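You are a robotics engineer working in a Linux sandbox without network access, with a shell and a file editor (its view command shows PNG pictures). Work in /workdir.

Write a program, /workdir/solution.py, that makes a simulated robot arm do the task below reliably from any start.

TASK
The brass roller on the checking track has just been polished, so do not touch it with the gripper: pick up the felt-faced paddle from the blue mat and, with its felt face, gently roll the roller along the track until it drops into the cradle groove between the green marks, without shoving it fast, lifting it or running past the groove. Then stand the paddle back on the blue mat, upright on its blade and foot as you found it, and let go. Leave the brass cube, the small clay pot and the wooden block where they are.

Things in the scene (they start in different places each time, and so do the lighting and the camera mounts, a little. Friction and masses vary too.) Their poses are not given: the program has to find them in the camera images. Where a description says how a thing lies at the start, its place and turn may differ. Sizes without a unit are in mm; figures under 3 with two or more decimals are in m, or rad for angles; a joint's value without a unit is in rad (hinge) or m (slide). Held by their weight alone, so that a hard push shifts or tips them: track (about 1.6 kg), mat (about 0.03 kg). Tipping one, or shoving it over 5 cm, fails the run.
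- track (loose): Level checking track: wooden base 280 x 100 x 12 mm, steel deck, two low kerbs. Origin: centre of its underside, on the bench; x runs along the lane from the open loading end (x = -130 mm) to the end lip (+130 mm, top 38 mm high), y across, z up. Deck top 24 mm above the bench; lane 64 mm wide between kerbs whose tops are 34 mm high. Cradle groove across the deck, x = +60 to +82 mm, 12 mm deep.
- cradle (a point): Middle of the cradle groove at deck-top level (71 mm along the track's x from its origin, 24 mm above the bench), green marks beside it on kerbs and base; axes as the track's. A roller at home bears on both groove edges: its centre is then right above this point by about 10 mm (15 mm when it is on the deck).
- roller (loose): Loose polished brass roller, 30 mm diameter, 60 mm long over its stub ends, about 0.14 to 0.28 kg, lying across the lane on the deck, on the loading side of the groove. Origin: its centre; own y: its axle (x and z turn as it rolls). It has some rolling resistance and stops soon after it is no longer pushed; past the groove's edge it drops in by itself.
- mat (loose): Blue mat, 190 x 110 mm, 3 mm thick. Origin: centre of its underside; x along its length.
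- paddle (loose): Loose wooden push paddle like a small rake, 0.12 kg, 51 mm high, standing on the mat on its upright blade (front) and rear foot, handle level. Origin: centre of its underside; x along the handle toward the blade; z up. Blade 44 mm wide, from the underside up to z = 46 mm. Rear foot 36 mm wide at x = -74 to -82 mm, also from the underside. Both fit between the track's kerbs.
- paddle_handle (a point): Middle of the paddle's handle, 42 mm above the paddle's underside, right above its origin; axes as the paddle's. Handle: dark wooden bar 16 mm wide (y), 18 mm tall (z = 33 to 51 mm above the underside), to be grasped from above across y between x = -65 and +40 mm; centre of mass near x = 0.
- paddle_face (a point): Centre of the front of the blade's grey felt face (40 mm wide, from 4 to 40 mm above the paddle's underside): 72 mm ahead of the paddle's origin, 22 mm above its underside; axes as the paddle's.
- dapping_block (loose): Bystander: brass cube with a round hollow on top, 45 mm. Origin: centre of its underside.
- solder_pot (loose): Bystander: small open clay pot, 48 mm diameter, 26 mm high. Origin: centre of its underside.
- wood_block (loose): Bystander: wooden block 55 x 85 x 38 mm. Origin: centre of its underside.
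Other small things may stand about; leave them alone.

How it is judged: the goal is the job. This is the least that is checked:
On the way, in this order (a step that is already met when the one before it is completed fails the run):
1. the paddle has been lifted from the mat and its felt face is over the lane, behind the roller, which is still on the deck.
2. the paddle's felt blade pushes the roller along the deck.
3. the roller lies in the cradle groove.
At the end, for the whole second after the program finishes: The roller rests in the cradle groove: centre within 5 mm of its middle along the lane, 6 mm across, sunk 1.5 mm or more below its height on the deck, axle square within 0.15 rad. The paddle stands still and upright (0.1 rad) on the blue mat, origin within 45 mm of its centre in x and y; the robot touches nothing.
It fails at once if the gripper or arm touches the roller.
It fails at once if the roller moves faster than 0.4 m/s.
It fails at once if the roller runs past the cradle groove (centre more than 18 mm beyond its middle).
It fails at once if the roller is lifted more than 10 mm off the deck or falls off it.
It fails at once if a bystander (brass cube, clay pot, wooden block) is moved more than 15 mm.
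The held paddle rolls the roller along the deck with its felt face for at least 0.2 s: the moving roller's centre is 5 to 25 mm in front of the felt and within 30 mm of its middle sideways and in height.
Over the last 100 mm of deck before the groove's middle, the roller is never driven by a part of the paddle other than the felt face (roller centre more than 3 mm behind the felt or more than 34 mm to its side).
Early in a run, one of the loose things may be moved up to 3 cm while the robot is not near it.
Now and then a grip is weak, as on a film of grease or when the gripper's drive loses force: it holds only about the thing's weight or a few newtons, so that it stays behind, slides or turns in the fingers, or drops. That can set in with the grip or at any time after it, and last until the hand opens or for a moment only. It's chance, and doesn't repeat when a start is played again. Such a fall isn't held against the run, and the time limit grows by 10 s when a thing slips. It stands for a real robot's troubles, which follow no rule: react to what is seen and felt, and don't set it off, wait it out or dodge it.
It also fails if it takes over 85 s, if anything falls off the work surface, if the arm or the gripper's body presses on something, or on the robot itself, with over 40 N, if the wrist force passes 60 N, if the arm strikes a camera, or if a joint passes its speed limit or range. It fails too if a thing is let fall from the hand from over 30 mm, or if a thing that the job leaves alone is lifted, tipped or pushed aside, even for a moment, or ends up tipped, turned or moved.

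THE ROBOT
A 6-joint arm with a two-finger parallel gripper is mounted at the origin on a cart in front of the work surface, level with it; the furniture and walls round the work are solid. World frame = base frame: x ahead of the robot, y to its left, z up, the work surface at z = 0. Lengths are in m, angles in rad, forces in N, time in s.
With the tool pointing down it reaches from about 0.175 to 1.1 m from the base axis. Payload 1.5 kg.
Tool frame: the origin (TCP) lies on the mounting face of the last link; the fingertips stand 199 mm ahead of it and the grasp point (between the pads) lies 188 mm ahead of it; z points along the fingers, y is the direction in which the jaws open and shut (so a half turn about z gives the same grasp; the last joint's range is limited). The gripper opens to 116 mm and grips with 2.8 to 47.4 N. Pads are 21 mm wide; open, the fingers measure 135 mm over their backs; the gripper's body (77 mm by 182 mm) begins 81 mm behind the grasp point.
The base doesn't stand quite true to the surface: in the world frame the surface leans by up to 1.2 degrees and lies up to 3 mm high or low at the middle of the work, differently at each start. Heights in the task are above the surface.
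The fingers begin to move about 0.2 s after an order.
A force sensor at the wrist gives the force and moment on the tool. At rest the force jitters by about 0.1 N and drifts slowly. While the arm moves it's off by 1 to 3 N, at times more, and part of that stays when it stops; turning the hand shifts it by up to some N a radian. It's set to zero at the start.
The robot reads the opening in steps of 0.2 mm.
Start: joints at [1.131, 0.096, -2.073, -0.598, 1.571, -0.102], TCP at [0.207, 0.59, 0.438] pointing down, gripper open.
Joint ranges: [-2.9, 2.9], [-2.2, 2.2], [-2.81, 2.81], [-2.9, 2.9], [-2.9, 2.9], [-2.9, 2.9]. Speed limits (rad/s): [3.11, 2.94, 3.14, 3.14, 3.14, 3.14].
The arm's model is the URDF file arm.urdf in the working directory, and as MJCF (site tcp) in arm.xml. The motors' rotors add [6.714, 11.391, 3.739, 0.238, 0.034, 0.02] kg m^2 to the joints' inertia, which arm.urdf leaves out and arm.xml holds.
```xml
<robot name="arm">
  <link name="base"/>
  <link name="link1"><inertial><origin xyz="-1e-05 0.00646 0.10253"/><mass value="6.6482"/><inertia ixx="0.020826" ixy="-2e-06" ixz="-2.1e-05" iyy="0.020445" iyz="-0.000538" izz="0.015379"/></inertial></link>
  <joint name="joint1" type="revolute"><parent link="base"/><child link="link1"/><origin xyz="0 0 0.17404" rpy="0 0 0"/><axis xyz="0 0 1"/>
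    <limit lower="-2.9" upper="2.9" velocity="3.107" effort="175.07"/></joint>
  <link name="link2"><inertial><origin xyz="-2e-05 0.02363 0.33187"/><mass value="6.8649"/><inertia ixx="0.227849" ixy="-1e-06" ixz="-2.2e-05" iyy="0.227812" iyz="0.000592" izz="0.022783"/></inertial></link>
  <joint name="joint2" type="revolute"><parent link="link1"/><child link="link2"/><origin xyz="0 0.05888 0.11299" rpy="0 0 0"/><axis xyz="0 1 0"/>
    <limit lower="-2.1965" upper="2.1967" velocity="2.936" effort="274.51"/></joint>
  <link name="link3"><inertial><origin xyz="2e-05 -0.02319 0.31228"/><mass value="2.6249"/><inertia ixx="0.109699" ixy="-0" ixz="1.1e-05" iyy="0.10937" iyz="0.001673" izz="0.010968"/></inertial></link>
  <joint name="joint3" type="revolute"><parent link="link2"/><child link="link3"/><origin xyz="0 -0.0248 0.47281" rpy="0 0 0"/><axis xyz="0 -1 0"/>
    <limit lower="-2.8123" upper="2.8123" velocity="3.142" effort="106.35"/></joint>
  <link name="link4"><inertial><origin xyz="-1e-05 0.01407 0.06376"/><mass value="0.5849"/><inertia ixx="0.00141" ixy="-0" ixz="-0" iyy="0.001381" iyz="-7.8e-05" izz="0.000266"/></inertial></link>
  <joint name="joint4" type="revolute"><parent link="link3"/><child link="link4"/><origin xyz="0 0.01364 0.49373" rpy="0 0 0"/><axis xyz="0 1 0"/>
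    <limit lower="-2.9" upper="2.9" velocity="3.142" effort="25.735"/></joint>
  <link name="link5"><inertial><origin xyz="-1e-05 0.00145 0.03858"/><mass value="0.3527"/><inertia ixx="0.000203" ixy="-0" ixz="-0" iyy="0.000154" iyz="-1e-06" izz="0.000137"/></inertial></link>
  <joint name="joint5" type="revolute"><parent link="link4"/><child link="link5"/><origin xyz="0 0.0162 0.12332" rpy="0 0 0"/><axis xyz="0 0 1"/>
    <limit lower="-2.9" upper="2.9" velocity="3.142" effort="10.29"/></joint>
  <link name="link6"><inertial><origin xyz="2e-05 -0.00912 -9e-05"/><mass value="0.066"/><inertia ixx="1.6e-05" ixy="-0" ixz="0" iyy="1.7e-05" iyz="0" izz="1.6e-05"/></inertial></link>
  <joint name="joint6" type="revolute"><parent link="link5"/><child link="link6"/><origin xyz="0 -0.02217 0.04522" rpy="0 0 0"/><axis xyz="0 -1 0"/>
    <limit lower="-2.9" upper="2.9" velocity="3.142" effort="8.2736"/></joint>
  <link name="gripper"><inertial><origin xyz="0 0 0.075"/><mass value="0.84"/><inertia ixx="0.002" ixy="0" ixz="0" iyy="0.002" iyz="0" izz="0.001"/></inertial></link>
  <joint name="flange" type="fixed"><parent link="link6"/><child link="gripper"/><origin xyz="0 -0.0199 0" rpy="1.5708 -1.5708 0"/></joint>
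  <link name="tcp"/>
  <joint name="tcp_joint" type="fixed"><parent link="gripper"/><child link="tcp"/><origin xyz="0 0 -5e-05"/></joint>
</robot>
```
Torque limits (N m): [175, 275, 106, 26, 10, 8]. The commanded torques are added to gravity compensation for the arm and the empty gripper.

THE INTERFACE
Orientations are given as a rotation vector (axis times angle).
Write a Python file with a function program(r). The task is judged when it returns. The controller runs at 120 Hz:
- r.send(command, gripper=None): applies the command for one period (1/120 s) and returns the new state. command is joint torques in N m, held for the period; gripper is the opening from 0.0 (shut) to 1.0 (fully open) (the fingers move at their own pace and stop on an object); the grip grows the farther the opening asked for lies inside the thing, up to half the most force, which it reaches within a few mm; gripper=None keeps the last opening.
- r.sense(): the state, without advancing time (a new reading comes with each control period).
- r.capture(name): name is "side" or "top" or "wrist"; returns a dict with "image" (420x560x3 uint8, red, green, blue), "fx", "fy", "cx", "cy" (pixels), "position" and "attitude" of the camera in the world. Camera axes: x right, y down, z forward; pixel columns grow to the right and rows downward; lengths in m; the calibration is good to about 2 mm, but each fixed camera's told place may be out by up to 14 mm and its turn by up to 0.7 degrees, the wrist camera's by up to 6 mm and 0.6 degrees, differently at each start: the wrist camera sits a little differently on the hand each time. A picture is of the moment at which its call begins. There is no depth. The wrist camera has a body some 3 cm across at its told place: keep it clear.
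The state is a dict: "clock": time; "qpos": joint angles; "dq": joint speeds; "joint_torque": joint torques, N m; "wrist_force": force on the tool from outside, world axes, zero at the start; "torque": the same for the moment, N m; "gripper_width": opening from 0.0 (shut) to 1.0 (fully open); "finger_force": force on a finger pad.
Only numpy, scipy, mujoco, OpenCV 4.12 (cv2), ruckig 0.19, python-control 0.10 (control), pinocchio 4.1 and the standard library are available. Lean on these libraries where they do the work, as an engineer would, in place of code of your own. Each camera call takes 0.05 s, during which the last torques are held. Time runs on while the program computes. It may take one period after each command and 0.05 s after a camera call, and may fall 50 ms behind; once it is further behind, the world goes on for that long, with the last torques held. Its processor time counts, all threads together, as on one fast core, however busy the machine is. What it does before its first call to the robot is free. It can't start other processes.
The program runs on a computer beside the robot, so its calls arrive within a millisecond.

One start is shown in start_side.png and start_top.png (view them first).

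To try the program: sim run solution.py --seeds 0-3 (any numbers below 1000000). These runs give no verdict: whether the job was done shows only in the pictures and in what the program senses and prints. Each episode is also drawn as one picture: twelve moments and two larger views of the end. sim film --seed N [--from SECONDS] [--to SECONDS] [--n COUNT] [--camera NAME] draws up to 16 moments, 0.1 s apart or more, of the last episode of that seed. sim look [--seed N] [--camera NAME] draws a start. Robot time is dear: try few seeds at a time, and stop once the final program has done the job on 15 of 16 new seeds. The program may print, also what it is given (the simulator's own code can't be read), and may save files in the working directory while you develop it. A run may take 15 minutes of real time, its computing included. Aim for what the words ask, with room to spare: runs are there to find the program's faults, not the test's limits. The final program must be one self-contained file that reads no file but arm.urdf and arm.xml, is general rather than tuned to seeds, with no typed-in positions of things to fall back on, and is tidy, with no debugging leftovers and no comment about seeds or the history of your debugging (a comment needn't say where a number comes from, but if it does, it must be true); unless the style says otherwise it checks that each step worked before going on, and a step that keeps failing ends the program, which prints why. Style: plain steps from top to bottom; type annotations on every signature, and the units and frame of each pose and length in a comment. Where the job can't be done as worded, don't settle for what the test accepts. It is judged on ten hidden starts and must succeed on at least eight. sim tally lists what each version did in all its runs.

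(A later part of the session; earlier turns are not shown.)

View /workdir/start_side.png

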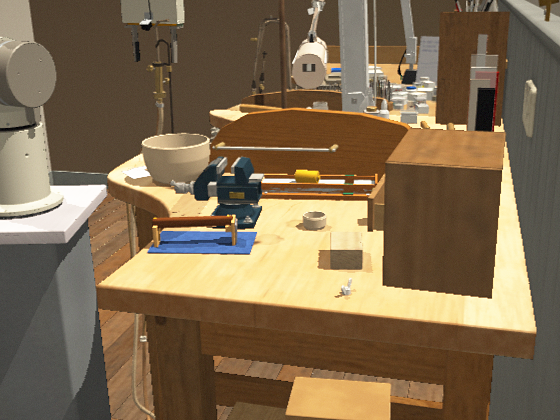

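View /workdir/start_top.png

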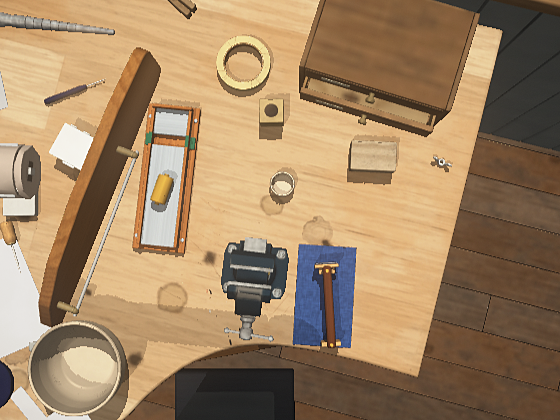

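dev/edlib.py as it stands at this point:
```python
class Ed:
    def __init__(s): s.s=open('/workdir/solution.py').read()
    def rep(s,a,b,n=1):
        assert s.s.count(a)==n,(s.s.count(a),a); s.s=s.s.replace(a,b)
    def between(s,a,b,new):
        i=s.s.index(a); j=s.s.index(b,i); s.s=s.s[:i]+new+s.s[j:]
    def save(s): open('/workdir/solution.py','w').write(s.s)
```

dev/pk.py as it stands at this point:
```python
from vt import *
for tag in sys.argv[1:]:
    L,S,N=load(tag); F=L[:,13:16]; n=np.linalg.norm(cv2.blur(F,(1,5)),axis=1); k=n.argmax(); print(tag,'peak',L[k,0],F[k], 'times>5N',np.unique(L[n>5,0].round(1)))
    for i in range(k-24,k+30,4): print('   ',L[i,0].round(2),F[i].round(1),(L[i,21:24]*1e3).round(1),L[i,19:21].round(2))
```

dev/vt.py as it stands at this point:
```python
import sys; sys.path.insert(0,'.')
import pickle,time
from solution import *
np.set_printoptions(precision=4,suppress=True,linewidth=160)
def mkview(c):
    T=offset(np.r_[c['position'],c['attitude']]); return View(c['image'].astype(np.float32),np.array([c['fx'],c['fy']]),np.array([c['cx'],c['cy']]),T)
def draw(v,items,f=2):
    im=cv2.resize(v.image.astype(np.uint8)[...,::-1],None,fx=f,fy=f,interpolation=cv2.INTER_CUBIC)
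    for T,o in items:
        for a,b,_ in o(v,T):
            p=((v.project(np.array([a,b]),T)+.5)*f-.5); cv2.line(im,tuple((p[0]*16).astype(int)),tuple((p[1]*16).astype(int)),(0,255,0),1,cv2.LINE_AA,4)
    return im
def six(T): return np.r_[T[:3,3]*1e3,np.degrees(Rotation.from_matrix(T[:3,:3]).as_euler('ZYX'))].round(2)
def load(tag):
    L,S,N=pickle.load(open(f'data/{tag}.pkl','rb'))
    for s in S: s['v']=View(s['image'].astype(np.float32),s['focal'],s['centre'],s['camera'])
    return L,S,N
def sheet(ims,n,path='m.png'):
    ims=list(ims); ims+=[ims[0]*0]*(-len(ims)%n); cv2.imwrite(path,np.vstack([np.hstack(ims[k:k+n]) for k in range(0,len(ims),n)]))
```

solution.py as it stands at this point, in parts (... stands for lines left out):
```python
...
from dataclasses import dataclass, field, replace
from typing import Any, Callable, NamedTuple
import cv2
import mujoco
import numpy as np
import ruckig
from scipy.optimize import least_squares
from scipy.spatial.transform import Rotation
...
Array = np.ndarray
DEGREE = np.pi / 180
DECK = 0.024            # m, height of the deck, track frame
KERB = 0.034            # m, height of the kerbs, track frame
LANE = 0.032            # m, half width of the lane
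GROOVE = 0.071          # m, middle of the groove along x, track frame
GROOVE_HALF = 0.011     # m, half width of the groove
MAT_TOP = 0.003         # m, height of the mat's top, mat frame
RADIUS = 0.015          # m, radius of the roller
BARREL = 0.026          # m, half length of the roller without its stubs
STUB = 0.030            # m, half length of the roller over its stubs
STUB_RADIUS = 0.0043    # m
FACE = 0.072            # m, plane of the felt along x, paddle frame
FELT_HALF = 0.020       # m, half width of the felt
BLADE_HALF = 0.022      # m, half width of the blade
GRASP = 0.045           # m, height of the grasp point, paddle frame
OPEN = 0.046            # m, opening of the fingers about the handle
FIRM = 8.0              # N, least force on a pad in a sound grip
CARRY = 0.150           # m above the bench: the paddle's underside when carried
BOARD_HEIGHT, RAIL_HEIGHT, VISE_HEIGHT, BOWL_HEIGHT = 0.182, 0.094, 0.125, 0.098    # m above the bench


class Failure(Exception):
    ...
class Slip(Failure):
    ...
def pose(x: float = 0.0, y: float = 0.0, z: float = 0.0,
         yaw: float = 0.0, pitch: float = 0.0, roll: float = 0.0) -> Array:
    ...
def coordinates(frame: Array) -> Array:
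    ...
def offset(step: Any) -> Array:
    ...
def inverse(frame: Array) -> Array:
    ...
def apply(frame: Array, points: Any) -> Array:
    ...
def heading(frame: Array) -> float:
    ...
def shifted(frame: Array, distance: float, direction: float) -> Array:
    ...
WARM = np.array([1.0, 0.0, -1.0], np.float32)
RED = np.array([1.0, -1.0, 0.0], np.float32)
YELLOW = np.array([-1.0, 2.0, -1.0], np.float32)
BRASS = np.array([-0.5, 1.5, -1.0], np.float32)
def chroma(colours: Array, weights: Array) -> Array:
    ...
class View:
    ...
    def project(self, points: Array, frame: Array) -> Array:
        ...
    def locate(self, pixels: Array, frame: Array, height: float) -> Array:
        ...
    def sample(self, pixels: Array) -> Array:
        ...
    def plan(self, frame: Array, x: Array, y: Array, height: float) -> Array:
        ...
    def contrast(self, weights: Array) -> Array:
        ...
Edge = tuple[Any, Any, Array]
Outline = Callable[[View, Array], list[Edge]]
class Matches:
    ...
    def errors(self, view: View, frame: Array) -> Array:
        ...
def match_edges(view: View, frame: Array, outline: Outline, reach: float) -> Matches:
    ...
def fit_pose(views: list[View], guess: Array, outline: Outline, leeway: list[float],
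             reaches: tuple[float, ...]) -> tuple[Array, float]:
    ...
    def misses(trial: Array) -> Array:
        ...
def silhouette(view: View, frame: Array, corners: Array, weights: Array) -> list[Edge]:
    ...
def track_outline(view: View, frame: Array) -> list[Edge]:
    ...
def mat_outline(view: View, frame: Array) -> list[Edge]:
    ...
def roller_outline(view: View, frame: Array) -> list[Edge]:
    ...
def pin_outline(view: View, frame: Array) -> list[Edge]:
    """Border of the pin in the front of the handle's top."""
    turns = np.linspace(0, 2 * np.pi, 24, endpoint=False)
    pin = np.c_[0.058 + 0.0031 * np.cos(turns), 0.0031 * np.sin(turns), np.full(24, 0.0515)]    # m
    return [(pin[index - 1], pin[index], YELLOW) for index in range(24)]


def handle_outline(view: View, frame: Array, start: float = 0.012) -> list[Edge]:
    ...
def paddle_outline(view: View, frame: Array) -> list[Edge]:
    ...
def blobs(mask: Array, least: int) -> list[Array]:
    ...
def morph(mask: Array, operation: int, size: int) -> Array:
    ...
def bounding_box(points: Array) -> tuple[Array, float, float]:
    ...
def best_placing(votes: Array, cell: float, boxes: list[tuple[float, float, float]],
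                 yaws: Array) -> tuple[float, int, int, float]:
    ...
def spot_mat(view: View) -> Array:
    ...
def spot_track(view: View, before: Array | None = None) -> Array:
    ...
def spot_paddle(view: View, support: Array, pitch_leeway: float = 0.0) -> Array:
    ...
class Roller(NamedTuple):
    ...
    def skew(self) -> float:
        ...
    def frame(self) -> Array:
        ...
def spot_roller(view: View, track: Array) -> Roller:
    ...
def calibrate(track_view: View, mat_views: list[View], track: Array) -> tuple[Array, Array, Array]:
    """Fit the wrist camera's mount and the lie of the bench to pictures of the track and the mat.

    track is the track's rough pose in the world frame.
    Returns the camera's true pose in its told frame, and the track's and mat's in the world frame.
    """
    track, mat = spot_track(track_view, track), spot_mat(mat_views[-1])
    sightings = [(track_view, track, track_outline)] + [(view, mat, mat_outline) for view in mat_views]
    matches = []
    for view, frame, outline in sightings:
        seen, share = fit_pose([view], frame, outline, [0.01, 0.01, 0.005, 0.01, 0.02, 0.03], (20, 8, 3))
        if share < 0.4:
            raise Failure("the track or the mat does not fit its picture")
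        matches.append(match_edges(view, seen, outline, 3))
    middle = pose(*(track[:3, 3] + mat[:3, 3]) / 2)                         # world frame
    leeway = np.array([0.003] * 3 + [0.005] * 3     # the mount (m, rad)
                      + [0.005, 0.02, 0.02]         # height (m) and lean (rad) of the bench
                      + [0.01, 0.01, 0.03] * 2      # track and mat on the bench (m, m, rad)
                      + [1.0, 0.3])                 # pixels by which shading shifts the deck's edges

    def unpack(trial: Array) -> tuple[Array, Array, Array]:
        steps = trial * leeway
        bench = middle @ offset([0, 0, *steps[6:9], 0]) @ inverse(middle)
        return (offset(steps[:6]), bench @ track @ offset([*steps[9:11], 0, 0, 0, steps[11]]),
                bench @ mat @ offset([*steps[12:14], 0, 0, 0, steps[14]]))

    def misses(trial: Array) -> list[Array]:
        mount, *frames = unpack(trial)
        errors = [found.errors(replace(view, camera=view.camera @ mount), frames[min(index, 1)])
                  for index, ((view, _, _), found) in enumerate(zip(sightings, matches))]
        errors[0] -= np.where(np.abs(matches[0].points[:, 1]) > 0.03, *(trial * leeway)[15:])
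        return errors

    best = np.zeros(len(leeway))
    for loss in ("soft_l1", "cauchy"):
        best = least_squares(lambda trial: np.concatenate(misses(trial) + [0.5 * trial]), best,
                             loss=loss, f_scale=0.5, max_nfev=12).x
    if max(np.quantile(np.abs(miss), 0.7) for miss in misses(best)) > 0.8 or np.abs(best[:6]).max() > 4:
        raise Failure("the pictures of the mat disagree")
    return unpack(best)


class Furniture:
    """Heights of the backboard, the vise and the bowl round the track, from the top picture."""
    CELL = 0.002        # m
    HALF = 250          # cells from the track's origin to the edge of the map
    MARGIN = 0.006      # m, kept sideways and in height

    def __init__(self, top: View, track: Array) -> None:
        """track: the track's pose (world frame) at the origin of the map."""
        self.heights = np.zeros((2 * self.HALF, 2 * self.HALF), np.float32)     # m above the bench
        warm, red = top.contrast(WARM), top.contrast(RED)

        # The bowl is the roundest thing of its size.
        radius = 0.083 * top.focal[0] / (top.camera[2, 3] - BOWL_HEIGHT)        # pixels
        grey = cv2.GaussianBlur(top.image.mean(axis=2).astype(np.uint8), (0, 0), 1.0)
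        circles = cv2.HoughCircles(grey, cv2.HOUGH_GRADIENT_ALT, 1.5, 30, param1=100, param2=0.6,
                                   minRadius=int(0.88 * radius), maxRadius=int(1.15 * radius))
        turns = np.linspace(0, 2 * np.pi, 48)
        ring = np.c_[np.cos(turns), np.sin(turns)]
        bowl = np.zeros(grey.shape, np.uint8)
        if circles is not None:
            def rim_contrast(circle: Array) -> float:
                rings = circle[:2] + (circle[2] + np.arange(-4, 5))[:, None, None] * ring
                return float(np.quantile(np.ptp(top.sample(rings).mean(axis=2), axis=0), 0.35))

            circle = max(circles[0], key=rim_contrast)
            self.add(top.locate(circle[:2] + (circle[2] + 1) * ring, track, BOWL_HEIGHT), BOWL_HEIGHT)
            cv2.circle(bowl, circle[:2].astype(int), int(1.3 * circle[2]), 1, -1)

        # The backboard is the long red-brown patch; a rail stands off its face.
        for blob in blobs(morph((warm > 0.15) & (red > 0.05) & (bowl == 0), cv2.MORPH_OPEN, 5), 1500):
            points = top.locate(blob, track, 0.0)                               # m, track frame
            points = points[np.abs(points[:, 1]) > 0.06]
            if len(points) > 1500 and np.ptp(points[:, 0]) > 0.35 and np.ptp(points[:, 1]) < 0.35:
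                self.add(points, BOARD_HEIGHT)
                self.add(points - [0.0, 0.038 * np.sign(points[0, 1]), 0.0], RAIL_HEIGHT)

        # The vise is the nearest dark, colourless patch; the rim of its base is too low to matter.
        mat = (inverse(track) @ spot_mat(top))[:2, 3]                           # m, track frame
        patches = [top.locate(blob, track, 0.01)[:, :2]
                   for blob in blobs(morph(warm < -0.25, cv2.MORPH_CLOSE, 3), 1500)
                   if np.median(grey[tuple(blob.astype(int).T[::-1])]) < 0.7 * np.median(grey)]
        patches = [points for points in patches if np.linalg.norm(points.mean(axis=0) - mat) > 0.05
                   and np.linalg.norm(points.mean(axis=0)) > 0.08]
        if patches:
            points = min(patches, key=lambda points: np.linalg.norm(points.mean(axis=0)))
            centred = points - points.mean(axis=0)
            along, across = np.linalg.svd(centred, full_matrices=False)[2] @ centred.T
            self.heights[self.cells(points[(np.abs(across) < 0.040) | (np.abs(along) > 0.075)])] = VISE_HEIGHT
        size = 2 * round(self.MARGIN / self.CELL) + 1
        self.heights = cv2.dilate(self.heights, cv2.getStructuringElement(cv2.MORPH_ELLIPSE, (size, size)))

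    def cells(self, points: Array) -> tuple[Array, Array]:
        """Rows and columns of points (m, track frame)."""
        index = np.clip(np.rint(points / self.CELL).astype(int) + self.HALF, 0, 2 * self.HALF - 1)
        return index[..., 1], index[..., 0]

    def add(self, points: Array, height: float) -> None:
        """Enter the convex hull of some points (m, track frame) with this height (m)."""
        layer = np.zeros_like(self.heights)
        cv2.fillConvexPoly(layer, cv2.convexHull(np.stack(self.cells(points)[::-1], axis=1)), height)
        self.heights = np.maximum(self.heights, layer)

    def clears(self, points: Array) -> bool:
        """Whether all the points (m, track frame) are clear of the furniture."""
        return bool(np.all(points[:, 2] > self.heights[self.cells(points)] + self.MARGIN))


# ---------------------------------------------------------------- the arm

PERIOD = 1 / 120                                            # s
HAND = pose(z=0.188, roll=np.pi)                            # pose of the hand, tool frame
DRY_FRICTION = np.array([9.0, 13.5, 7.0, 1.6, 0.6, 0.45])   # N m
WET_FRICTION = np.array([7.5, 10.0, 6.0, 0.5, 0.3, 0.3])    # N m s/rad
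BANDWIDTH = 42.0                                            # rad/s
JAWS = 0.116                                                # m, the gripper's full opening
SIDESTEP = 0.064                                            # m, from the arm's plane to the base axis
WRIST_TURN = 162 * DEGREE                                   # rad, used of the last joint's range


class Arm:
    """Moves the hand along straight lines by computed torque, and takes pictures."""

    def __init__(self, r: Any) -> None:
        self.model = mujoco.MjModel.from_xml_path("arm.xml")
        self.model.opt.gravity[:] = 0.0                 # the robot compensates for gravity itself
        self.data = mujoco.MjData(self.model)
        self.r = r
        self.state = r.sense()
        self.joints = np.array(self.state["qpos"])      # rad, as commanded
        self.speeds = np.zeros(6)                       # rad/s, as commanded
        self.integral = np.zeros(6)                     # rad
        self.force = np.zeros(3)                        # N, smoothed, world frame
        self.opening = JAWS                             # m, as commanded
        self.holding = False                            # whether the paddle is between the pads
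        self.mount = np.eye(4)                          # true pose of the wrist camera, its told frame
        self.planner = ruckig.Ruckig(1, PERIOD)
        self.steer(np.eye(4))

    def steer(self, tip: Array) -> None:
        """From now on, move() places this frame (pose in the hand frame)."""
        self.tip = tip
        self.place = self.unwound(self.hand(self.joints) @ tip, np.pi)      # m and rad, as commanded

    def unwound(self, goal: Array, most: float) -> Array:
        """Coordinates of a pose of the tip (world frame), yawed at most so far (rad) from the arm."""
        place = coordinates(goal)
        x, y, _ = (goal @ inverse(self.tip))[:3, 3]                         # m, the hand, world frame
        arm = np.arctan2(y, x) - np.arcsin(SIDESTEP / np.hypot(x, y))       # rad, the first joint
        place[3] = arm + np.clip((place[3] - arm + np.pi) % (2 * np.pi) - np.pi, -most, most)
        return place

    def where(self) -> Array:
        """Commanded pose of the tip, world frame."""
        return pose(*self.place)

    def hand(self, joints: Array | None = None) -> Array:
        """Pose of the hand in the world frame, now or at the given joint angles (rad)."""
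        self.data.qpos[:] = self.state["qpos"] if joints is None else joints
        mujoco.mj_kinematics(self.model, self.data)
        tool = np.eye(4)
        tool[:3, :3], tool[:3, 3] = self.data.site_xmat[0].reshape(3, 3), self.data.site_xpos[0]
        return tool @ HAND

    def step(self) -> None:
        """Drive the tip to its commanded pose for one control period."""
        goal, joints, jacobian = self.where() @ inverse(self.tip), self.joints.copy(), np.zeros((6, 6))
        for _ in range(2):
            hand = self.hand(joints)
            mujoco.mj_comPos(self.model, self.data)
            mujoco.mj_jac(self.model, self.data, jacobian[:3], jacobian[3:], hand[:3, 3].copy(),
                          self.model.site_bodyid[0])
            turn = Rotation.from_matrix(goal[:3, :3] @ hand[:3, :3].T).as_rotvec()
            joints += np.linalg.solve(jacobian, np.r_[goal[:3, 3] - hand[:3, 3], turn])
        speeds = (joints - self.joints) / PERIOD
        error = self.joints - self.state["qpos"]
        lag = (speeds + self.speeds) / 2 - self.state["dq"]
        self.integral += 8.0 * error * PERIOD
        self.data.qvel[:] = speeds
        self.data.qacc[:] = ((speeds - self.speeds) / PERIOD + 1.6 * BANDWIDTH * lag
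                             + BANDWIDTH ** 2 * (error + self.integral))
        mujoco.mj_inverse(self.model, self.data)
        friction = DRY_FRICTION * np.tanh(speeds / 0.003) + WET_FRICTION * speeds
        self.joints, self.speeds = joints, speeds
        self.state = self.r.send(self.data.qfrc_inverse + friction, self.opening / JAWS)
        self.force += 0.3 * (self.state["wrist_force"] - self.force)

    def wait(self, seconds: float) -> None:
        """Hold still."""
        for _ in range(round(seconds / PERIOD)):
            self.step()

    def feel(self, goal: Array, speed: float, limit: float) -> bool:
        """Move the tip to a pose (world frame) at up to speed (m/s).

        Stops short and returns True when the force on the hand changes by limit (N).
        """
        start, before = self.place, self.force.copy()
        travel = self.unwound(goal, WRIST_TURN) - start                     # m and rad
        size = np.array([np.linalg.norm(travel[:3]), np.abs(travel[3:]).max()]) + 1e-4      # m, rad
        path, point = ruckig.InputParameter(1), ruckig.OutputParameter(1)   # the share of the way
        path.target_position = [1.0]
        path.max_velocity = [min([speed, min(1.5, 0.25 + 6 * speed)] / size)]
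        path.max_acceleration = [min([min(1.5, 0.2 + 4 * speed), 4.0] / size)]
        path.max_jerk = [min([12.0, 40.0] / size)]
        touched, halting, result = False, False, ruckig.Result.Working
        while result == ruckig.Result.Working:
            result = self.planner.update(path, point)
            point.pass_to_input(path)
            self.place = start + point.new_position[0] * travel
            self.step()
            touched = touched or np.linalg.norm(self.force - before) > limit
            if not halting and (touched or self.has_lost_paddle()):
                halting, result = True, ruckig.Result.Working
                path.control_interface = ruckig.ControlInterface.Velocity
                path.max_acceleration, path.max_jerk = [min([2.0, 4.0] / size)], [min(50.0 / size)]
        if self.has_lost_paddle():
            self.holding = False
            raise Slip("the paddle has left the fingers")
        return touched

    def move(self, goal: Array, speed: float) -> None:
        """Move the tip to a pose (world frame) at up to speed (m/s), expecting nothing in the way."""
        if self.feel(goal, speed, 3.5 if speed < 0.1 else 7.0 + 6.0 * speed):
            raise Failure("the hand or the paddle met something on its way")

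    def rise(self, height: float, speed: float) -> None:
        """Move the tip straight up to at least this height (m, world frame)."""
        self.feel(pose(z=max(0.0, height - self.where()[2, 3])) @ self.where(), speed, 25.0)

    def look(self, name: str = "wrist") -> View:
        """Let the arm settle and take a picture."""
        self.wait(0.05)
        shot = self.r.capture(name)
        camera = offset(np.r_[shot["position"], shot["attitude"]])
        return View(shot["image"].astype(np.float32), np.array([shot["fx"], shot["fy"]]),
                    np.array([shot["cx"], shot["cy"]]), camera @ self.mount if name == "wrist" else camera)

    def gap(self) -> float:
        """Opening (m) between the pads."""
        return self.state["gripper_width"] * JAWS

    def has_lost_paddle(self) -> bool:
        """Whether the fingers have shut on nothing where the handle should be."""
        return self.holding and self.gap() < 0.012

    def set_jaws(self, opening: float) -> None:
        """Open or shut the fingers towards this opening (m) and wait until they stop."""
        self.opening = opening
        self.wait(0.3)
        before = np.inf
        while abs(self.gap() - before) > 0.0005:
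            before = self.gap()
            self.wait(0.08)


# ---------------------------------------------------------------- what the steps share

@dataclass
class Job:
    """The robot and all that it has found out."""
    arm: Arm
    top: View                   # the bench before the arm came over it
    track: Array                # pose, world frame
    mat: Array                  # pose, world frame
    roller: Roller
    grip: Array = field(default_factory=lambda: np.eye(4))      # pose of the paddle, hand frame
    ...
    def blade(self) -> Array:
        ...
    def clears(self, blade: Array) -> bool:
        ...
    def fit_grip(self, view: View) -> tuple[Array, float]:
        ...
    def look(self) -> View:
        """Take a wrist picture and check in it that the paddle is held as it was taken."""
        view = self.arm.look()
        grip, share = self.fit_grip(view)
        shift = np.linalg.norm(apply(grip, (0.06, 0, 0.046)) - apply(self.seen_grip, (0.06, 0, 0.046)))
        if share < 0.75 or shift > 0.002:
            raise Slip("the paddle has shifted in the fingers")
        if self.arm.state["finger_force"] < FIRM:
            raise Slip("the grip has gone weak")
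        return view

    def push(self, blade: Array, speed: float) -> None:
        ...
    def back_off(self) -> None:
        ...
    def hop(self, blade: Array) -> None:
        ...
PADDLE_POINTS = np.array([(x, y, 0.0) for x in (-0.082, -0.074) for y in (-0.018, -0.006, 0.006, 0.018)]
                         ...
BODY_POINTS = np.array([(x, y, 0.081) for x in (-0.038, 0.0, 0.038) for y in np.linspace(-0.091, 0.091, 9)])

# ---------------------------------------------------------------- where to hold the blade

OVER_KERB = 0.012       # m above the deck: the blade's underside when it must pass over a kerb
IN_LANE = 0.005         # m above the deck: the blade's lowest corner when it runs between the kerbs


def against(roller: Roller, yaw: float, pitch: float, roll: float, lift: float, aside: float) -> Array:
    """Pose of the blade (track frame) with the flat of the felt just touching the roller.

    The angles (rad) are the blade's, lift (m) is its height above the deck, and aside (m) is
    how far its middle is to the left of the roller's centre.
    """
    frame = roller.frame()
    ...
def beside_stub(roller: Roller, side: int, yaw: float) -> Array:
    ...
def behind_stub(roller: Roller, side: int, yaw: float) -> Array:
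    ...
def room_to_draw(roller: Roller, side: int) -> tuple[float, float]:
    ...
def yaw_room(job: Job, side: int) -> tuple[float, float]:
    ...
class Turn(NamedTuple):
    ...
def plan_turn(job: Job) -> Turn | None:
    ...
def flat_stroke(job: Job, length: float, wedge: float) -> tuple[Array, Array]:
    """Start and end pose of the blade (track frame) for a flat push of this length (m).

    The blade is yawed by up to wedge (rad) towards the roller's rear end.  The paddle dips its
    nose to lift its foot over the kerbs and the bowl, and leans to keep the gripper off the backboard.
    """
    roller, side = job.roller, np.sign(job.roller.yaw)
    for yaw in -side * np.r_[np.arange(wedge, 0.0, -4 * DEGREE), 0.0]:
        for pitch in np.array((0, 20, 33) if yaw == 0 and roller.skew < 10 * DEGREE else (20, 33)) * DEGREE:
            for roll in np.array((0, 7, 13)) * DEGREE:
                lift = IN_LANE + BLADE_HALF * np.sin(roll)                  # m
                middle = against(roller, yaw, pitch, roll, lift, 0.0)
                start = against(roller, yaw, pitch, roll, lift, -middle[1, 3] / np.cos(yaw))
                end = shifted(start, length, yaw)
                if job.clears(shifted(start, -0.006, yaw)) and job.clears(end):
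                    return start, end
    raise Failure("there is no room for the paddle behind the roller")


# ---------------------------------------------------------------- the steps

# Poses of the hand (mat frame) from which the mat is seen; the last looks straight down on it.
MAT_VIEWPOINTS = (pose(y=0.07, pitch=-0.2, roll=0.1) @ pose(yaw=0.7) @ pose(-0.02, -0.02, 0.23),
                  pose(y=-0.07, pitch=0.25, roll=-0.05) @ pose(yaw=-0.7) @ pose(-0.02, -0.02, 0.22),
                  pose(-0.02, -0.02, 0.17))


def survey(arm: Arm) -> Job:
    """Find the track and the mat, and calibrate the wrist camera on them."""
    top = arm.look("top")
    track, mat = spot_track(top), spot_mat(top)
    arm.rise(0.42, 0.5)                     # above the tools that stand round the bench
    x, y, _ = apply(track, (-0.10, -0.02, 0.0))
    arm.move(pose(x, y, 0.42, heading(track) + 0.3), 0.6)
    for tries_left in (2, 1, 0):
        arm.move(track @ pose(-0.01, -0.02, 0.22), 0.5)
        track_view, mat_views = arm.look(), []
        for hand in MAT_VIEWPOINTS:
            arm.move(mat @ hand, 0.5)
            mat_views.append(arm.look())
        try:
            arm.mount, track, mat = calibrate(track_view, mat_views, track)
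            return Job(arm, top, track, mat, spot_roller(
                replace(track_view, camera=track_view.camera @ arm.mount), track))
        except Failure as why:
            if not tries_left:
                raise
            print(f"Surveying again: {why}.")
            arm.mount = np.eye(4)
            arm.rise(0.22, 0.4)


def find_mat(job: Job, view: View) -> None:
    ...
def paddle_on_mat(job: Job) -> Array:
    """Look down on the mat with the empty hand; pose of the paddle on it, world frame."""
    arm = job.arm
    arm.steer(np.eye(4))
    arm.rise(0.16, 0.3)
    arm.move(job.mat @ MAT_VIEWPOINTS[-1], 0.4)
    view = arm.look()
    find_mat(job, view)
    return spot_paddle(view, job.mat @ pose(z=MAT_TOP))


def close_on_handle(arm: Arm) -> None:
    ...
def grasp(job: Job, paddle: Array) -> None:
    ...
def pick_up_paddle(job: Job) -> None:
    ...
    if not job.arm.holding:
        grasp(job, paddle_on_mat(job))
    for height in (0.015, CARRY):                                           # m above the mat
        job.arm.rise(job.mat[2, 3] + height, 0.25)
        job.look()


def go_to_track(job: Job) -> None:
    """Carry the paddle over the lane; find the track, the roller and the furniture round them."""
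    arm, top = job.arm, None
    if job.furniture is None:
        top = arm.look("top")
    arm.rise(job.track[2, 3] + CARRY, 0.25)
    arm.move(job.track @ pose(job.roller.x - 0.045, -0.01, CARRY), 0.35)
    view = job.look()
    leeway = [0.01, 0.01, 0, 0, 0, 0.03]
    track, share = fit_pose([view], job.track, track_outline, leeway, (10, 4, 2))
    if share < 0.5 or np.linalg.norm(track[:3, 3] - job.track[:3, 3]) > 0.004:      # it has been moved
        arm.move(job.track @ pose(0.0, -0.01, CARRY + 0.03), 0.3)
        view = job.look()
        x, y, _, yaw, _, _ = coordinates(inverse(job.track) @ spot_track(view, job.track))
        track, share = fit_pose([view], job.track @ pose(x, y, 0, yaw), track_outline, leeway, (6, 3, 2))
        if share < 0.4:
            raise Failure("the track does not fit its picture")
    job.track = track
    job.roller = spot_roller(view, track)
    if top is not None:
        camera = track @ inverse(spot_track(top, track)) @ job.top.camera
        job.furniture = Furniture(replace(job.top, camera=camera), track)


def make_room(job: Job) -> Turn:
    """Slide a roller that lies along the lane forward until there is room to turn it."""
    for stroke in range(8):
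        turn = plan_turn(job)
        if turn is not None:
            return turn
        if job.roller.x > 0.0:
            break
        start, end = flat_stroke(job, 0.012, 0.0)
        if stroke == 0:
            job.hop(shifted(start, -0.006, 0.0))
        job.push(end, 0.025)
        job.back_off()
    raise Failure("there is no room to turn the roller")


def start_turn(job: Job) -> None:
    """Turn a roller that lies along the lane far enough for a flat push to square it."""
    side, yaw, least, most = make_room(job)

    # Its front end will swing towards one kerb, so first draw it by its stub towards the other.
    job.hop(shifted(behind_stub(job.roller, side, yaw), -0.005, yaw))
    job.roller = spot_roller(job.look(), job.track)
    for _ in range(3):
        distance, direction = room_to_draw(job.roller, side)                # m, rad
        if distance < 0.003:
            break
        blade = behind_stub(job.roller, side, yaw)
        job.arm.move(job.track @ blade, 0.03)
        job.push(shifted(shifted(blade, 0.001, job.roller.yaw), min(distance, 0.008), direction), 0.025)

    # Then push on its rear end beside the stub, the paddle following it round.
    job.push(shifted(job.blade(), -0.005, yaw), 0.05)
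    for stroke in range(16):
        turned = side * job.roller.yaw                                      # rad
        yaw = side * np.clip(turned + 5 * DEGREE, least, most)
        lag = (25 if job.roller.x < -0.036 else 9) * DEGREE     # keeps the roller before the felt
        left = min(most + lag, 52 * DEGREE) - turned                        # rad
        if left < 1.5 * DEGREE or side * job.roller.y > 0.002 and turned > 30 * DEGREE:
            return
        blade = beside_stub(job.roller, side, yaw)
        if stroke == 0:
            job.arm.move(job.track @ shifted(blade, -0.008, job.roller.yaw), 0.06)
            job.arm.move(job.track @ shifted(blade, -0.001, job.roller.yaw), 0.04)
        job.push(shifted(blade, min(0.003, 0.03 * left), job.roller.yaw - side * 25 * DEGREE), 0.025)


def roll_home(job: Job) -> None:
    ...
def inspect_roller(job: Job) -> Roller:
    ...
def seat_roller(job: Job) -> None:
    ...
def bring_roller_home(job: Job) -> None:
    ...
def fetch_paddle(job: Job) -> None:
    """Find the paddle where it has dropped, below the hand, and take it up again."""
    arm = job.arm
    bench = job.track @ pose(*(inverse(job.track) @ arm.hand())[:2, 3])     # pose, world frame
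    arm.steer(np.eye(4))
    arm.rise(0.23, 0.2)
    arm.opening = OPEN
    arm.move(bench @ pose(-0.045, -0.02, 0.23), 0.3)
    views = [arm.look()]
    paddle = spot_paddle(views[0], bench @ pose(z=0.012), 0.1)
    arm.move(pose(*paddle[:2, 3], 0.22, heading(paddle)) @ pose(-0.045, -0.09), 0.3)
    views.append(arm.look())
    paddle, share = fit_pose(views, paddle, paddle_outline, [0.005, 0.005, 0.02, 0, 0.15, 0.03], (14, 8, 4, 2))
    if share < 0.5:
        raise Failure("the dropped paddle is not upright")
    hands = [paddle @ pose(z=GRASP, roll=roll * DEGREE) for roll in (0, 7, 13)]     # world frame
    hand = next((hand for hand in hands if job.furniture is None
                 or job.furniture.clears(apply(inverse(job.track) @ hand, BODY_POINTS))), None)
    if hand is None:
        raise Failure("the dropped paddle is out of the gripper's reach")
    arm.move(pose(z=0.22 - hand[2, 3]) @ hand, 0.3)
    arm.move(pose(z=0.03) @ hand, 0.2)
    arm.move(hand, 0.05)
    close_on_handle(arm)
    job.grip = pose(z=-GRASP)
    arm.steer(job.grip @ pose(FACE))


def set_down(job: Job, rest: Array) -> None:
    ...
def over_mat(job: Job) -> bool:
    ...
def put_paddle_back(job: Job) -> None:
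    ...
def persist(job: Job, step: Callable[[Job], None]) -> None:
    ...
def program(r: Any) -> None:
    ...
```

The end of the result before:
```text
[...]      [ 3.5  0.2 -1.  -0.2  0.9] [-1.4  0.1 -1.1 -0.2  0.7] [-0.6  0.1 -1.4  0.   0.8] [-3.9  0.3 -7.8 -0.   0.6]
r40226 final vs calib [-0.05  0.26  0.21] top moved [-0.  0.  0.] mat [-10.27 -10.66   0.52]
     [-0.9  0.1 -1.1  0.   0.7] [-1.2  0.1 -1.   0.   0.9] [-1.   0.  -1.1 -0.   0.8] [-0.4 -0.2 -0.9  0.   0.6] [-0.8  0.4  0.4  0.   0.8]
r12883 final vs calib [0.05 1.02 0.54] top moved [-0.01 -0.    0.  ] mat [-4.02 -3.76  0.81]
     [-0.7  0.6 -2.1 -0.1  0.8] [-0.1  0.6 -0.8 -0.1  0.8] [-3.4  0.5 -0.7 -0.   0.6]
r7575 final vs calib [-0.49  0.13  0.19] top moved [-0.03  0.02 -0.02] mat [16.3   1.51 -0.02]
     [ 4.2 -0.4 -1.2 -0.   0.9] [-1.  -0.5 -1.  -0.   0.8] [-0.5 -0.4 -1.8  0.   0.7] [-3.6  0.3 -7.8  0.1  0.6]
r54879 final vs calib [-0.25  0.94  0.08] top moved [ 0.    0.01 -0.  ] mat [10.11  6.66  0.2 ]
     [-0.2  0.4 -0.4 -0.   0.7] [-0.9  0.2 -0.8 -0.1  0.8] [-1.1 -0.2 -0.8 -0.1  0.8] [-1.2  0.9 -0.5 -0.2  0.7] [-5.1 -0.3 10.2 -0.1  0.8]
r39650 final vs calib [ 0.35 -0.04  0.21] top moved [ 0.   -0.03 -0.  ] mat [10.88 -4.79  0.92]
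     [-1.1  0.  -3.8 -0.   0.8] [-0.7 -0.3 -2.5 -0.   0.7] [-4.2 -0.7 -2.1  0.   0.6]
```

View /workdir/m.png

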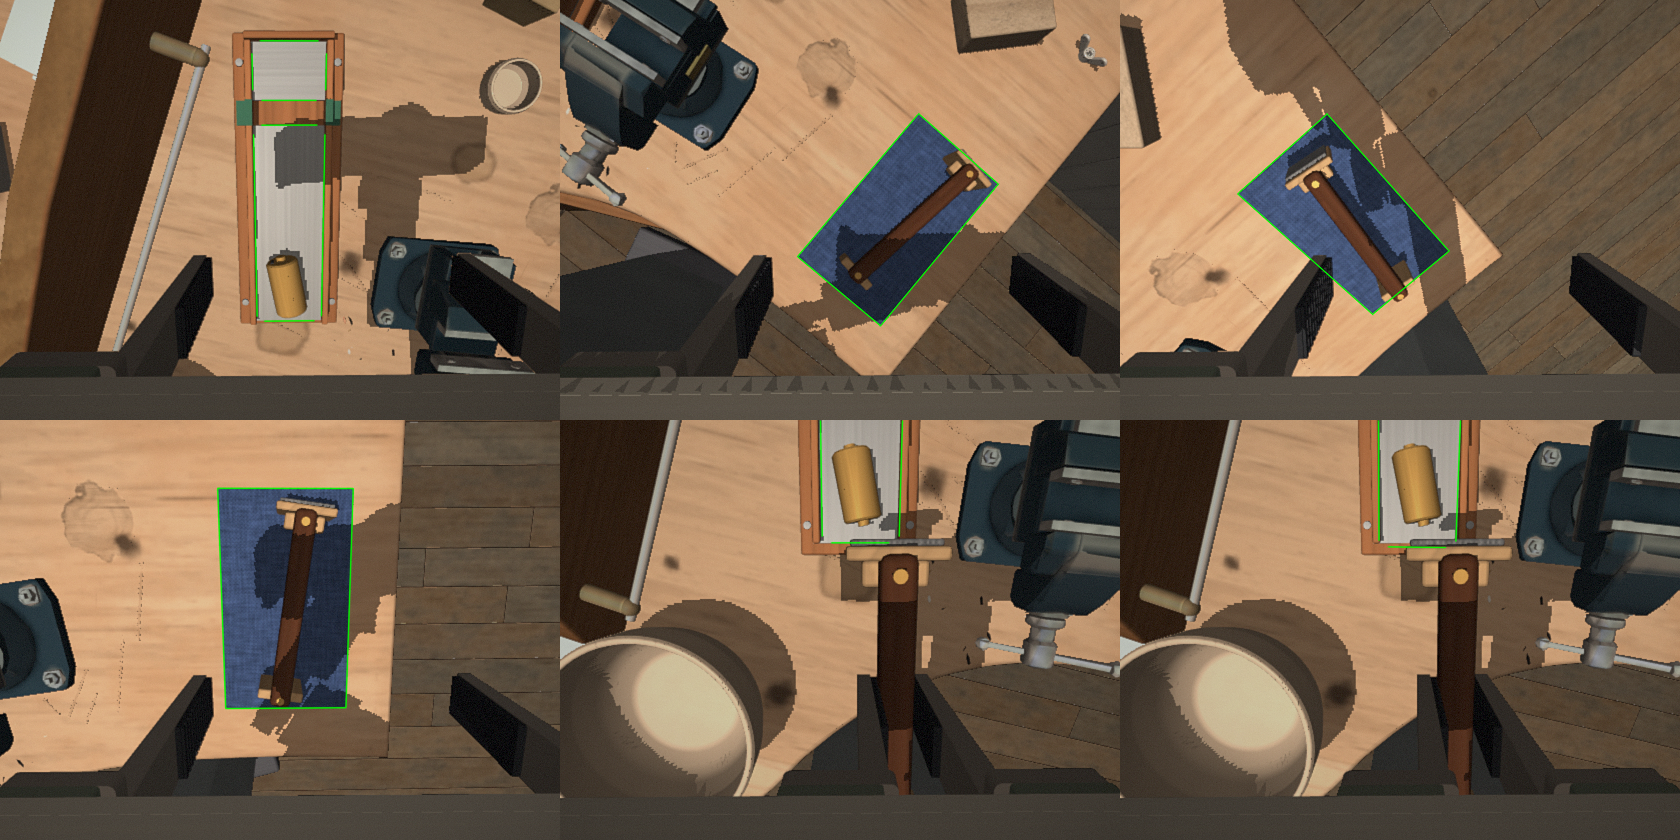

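```bash
cd /workdir && cat > dev/ed3.py <<'E'
from edlib import Ed
e=Ed()
e.between('def go_to_track','def make_room','''def go_to_track(job: Job) -> None:
    """Carry the paddle to the lane; find the track, the roller and the furniture round them."""
    arm = job.arm
    if job.furniture is None:
        top_error = inverse(spot_track(arm.look("top"), job.track))
    arm.rise(job.track[2, 3] + CARRY, 0.25)
    for _ in range(2):
        arm.move(job.track @ pose(0.010, -0.062, CARRY), 0.35)  # beside the lane, so as not to hide it
        view = job.look()
        x, y, _, yaw, _, _ = coordinates(inverse(job.track) @ spot_track(view, job.track))
        track, share = fit_pose([view], job.track @ pose(x, y, 0, yaw), track_outline,
                                [0.005, 0.005, 0, 0, 0, 0.03], (6, 3, 2))
        if share < 0.4:
            raise Failure("the track does not fit its picture")
        if np.abs(apply(inverse(job.track) @ track, TRACK_ENDS) - TRACK_ENDS).max() < 0.003:
            break
        job.track = track       # it has been moved
    job.roller = spot_roller(view, job.track)
    if job.furniture is None:
        job.furniture = Furniture(replace(job.top, camera=job.track @ top_error @ job.top.camera), job.track)


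''')
e.rep('''    arm = job.arm
    if job.furniture is None:
        top_error = inverse(spot_track(arm.look("top"), job.track))
''','''    arm = job.arm
    if job.top_camera is None:
        job.top_camera = inverse(spot_track(arm.look("top"), job.track)) @ job.top.camera
''')
e.rep('''    if job.furniture is None:
        job.furniture = Furniture(replace(job.top, camera=job.track @ top_error @ job.top.camera), job.track)
''','''    if job.furniture is None:
        job.furniture = Furniture(replace(job.top, camera=job.track @ job.top_camera), job.track)
''')
e.rep('''    roller: Roller
    grip:''','''    roller: Roller | None = None
    top_camera: Array | None = None     # pose, track frame
    grip:''')
e.rep('''                  pose(-0.02, -0.02, 0.17))
''','''                  pose(-0.02, -0.02, 0.17))
TRACK_ENDS = np.array([(-0.13, 0.0, 0.0), (0.13, 0.0, 0.0)])                # m, track frame
''')
e.rep('''            return Job(arm, top, track, mat, spot_roller(
                replace(track_view, camera=track_view.camera @ arm.mount), track))
''','''            return Job(arm, top, track, mat)
''')
e.rep('''            arm.mount = np.eye(4)
            arm.rise(0.22''','''            arm.rise(0.22''')
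e.rep('''        shift = np.linalg.norm(apply(grip, (0.06, 0, 0.046)) - apply(self.seen_grip, (0.06, 0, 0.046)))
        if share < 0.75 or shift > 0.002:''','''        along, _, up = apply(grip, PIN) - apply(self.seen_grip, PIN)        # m, hand frame
        if share < 0.75 or abs(along) > 0.0015 or abs(up) > 0.0045:''')
e.rep('''np.c_[0.058 + 0.0031 * np.cos(turns), 0.0031 * np.sin(turns), np.full(24, 0.0515)]    # m''','''PIN + 0.0031 * np.c_[np.cos(turns), np.sin(turns), np.zeros(24)]  # m, paddle frame''')
e.rep('''GRASP = 0.045 ''','''PIN = (0.058, 0.0, 0.0515)      # m, the pin in the front of the handle's top, paddle frame
GRASP = 0.045 ''')
e.rep('''    for _ in range(3):
        distance, direction''','''    for press in (0.001, 0.002, 0.003):                                     # m
        distance, direction''')
e.rep('shifted(blade, 0.001, job.roller.yaw), min','shifted(blade, press, job.roller.yaw), min')
e.save()
E
python dev/ed3.py
cat > dev/fault.py <<'E'

# test only: open the fingers in mid-stroke, a few mm above the deck, to exercise fetch_paddle
_p2=Job.push; CNT=[0]
def push2(s,b,v):
    CNT[0]+=1
    if CNT[0]==2:
        s.arm.opening=0.024; s.arm.wait(0.7); s.arm.opening=0.024; s.arm.holding=False
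        raise Slip('test: let go')
    _p2(s,b,v)
Job.push=push2
E
cat solution.py dev/hook.py dev/fault.py > dev/dbgf.py; sim run dev/dbgf.py --seeds 0,11
```

```text
seed 0: ran (56.93 s, 0.12 s of it while the program computed)
  peaks (forces smoothed over 0.04 s; joint_speed as a share of its limit): {'wrist_N': 9.34, 'joint_speed': 0.7}
  printed:
    Trying again at 10 s: the paddle has shifted in the fingers.
    Trying again at 24 s: test: let go.
    Done: the roller is in the cradle and the paddle stands on the mat.
    r12883 survey@0 pick_up_paddle@7 put_paddle_back@10 set_down@10 pick_up_paddle@14 go_to_track@18 roll_home@20 put_paddle_back@24 fetch_paddle@24 set_down@33 pick_up_paddle@39 go_to_track@43 roll_home@44 seat_roller@48 put_paddle_back@50 set_down@52
    mount [-2.5 -2.6 -0.1 -0.   0.4  0.1] grip dev [ 0.279 13.113  0.6  ] share 1.0 lat 2.0
seed 11: ran (57.81 s, 0.13 s of it while the program computed)
  peaks (forces smoothed over 0.04 s; joint_speed as a share of its limit): {'wrist_N': 11.04, 'joint_speed': 0.81}
  printed:
    Trying again at 17 s: test: let go.
    Done: the roller is in the cradle and the paddle stands on the mat.
    r7575 survey@0 pick_up_paddle@7 go_to_track@11 roll_home@13 put_paddle_back@17 fetch_paddle@17 set_down@28 pick_up_paddle@34 go_to_track@39 roll_home@42 seat_roller@49 put_paddle_back@51 set_down@53
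    mount [-0.6 -2.7 -1.1 -0.2 -0.6  0.2] grip dev [0.092 0.331 0.7  ] share 1.0 lat 1.2
seed 0 drawn, picture: /workdir/pics/film_25_0.png
seed 11 drawn, picture: /workdir/pics/film_25_11.png
2 run
```

View /workdir/pics/film_25_11.png

```bash
cd /workdir && cat data/r12883.txt data/r7575.txt; python dev/pk.py r12883 r7575; python - <<'E'
import sys; sys.path.insert(0,'dev')
from vt import *
L,S,N=load('r12883'); print(np.array(N['g'])[:4]); k=np.searchsorted(L[:,0],9.4)
for i in range(k,k+160,10): print(L[i,0].round(2),L[i,13:16].round(1),L[i,19:21],L[i,23])
L,S,N=load('r7575'); print(six(N['grip'])); sheet([draw(s['v'],[],1) for s in S if 15<s['t']<36][:6],3)
E
```

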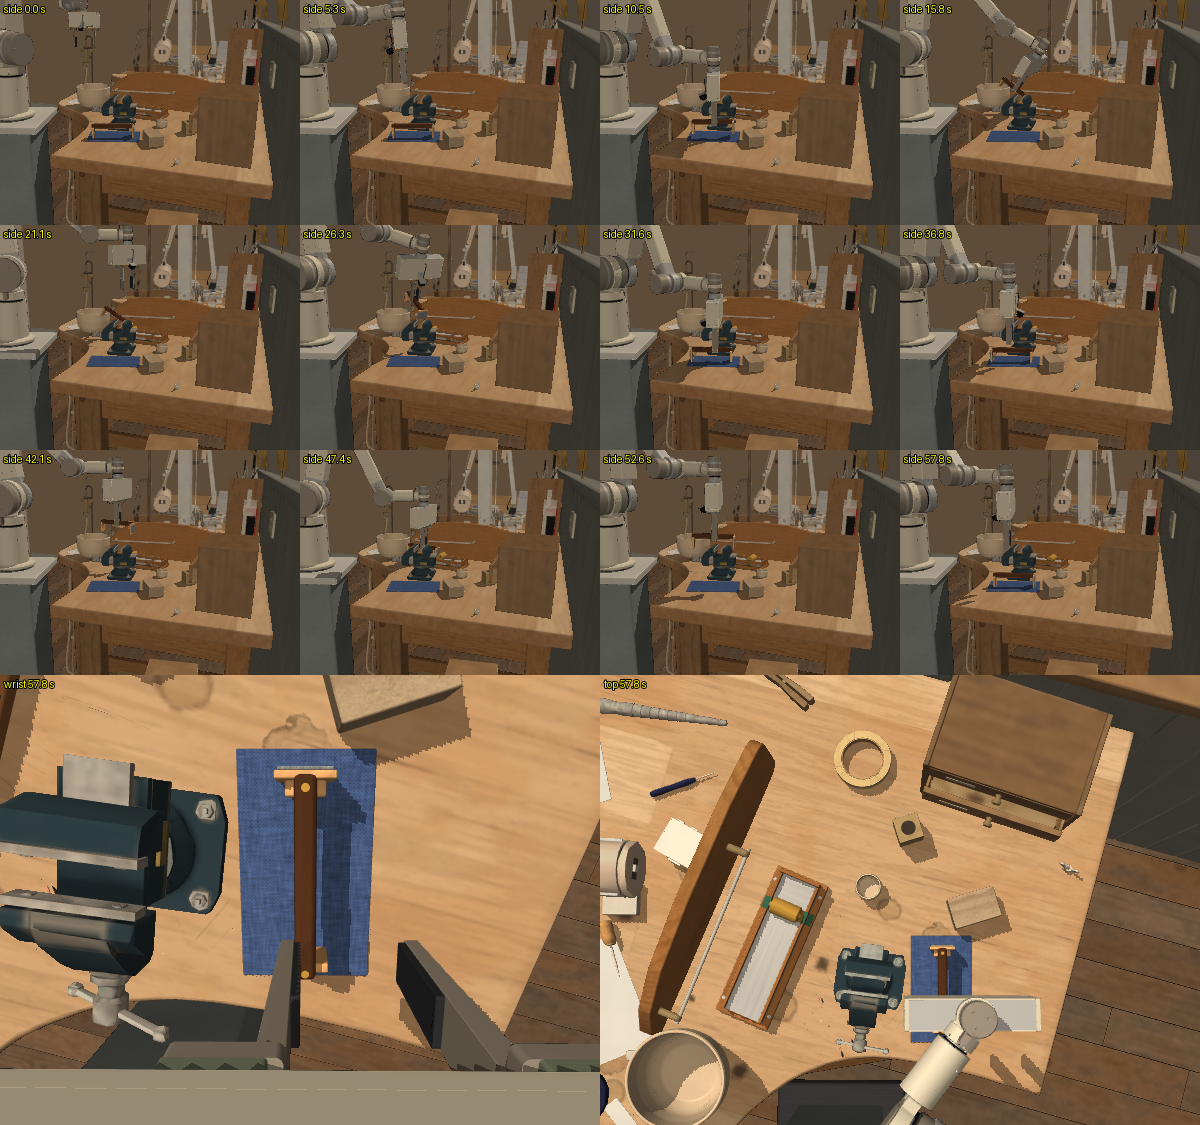

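```text
0.0 >> survey
7.2 >> pick_up_paddle
10.3 >> put_paddle_back
10.3 >> set_down
14.4 >> pick_up_paddle
18.1 >> go_to_track
19.8 >> roll_home
23.4 [ 4.6  0.  29.   0.   0.  -0. ] R 22.5 1.6 -89.8 rel [17.9  1.6 10. ] F [ 0.6 -0.4 -1.1]
24.2 >> put_paddle_back
24.2 >> fetch_paddle
32.9 >> set_down
39.1 >> pick_up_paddle
42.8 >> go_to_track
44.3 >> roll_home
47.9 [42.5  0.  29.  -0.   0.  -0. ] R 61.8 1.5 -89.8 rel [19.3  1.5  9.9] F [ 0.7 -0.3 -1.2]
48.4 [49.7  0.  29.  -0.   0.  -0. ] R 70.7 2.0 90.0 rel [21.   2.   5.6] F [ 0.7 -0.6 -1.1]
48.4 >> seat_roller
49.8 >> put_paddle_back
51.8 >> set_down
0.0 >> survey
7.2 >> pick_up_paddle
11.3 >> go_to_track
12.7 >> roll_home
16.5 [-58.9   0.   29.    0.   33.   -0. ] R -31.1 0.8 -89.8 rel [17.9  0.8 23.6] F [ 0.2  0.2 -1. ]
17.2 >> put_paddle_back
17.2 >> fetch_paddle
28.1 >> set_down
33.7 >> pick_up_paddle
39.4 >> go_to_track
41.9 >> roll_home
45.6 [-19.5   0.   29.   -0.   33.   -0. ] R 8.6 1.1 -89.7 rel [18.1  1.1 23.7] F [ 0.2 -0.  -0.9]
48.3 [23.4  0.  29.  -0.   0.  -0. ] R 41.8 1.2 -89.7 rel [18.3  1.2 10. ] F [-0.1  0.1 -1.4]
49.5 [46.9  0.  29.   0.   0.  -0. ] R 69.7 1.1 -89.9 rel [22.8  1.1  6.4] F [-0.3  0.  -0.9]
49.5 >> seat_roller
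50.9 >> put_paddle_back
52.7 >> set_down
r12883 peak 41.4833 [-0.4197  0.596  11.3409] times>5N [37.2 37.3 37.4 41.4 41.5]
    41.23 [ 0.8 -1.1  0.7] [ 495.6 -277.9   49.3] [ 0.14 23.69]
    41.27 [ 1.1 -0.8  1.6] [ 495.6 -277.9   49.3] [ 0.14 23.7 ]
    41.3 [ 1.2 -0.9  1.8] [ 495.6 -277.9   49.3] [ 0.14 23.7 ]
    41.33 [ 1.2 -1.   1.9] [ 495.6 -277.9   49.3] [ 0.14 23.7 ]
    41.37 [ 1.1 -1.   1.9] [ 495.6 -277.9   49.3] [ 0.14 23.7 ]
    41.4 [ 1.2 -1.3  2.4] [ 495.6 -277.9   49.3] [ 0.14 23.7 ]
    41.48 [-0.4  0.6 11.3] [ 562.2 -304.4    4. ] [ 0.14 23.7 ]
    41.52 [ 1.  -1.1 -0.6] [ 562.2 -304.4    4.4] [ 0.14 23.69]
    41.55 [-0.  -0.7 -2.1] [ 562.2 -304.4    5.5] [ 0.14 23.69]
    41.58 [ 0.9 -1.1 -1.4] [ 562.2 -304.4    7.5] [ 0.14 23.69]
    41.62 [ 0.7 -1.1 -1.6] [ 562.2 -304.4   10. ] [ 0.14 23.69]
    41.65 [ 0.  -1.2 -1.4] [ 562.2 -304.4   12.5] [ 0.14 23.69]
    41.68 [ 0.2 -1.  -0.9] [ 562.2 -304.4   14.6] [ 0.14 23.69]
    41.72 [ 0.8 -0.7 -0.5] [ 562.2 -304.4   15.9] [ 0.14 23.69]
r7575 peak 31.8583 [-2.8485  2.6332 13.9277] times>5N [31.8 31.9 32.  32.1]
    31.66 [-0.1  0.4 -1.1] [ 547.9 -237.2    4.2] [ 0.14 23.67]
    31.69 [-0.3  0.1 -1.2] [ 547.9 -237.2    3.8] [ 0.14 23.68]
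    31.72 [ 0.   0.3 -0.7] [ 547.9 -237.2    3.5] [ 0.14 23.67]
    31.76 [-0.   0.2 -0. ] [ 547.9 -237.2    3.2] [ 0.14 23.68]
    31.79 [0.1 0.2 1.6] [ 547.9 -237.2    2.8] [ 0.14 23.68]
    31.82 [-1.5  1.8  8.2] [ 547.9 -237.2    2.5] [ 0.14 23.68]
    31.86 [-2.8  2.6 13.9] [ 547.9 -237.2    2.2] [ 0.14 23.69]
    31.89 [-1.3  1.9 10.6] [ 547.9 -237.2    2.2] [ 0.14 23.69]
    31.92 [-1.5  1.8 11.1] [ 547.9 -237.2    2.2] [ 0.14 23.69]
    31.96 [-1.4  1.8 11.1] [ 547.9 -237.2    2.2] [ 0.14 23.69]
    31.99 [-1.4  1.9 10.8] [ 547.9 -237.2    2.2] [ 0.14 23.69]
    32.02 [-1.2  1.9 10.9] [ 547.9 -237.2    2.2] [ 0.14 23.69]
    32.06 [-1.5  1.9 11. ] [ 547.9 -237.2    2.2] [ 0.14 23.69]
    32.09 [-0.1 -0.4  0.9] [ 547.9 -237.2    2.2] [0.14 0.  ]
[[  9.85     0.0623   0.2423  -0.5      1.    ]
 [ 10.275    0.2793 -13.1129   0.2      1.    ]
 [ 16.75     0.0542   0.229   -0.4      1.    ]
 [ 17.175   -0.1162  -0.6987   0.4      1.    ]]
9.4 [ 0.6 -0.9  0. ] [0.3837 0.    ] 0.04903726515603389
9.48 [ 0.5 -0.8  0.1] [0.3097 0.    ] 0.04903726515603389
9.57 [ 0.4 -0.7  0.3] [0.2193 0.    ] 0.04903726515603389
9.65 [ 0.2 -1.5  0.4] [ 0.137  23.6959] 0.04903726515603389
9.73 [ 0.3 -0.8  0.4] [ 0.137  23.6932] 0.04903726515603389
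9.82 [ 0.3 -0.6  2. ] [ 0.137  23.6945] 0.04903726515603389
9.95 [ 0.5 -1.  -0.7] [0.137  7.0101] 0.0038471344295595757
10.03 [ 0.7  0.3 -1.8] [0.137 6.947] 0.007741944652153075
10.12 [ 1.3 -0.8 -0.6] [0.137  6.9453] 0.013925942768965954
10.2 [ 0.4 -0.5 -0.6] [0.137  6.9453] 0.016337047887144414
10.33 [ 0.6 -0.5 -0.2] [0.137  6.9455] 0.016366777196849334
10.42 [ 0.4 -0.3  0.8] [0.137  6.9456] 0.015765321079153828
10.5 [ 0.8 -0.4  1. ] [0.137  6.9457] 0.014939838035423812
10.58 [ 0.7 -0.5  0.8] [0.137  6.9453] 0.014114354991693796
10.67 [ 0.9 -0.6  1. ] [0.137  6.9455] 0.01328887194796378
10.75 [ 0.3 -0.6  1. ] [0.137  6.9456] 0.012463388904233761
[  0.01   0.3  -45.     0.02  -0.03   0.03]
```

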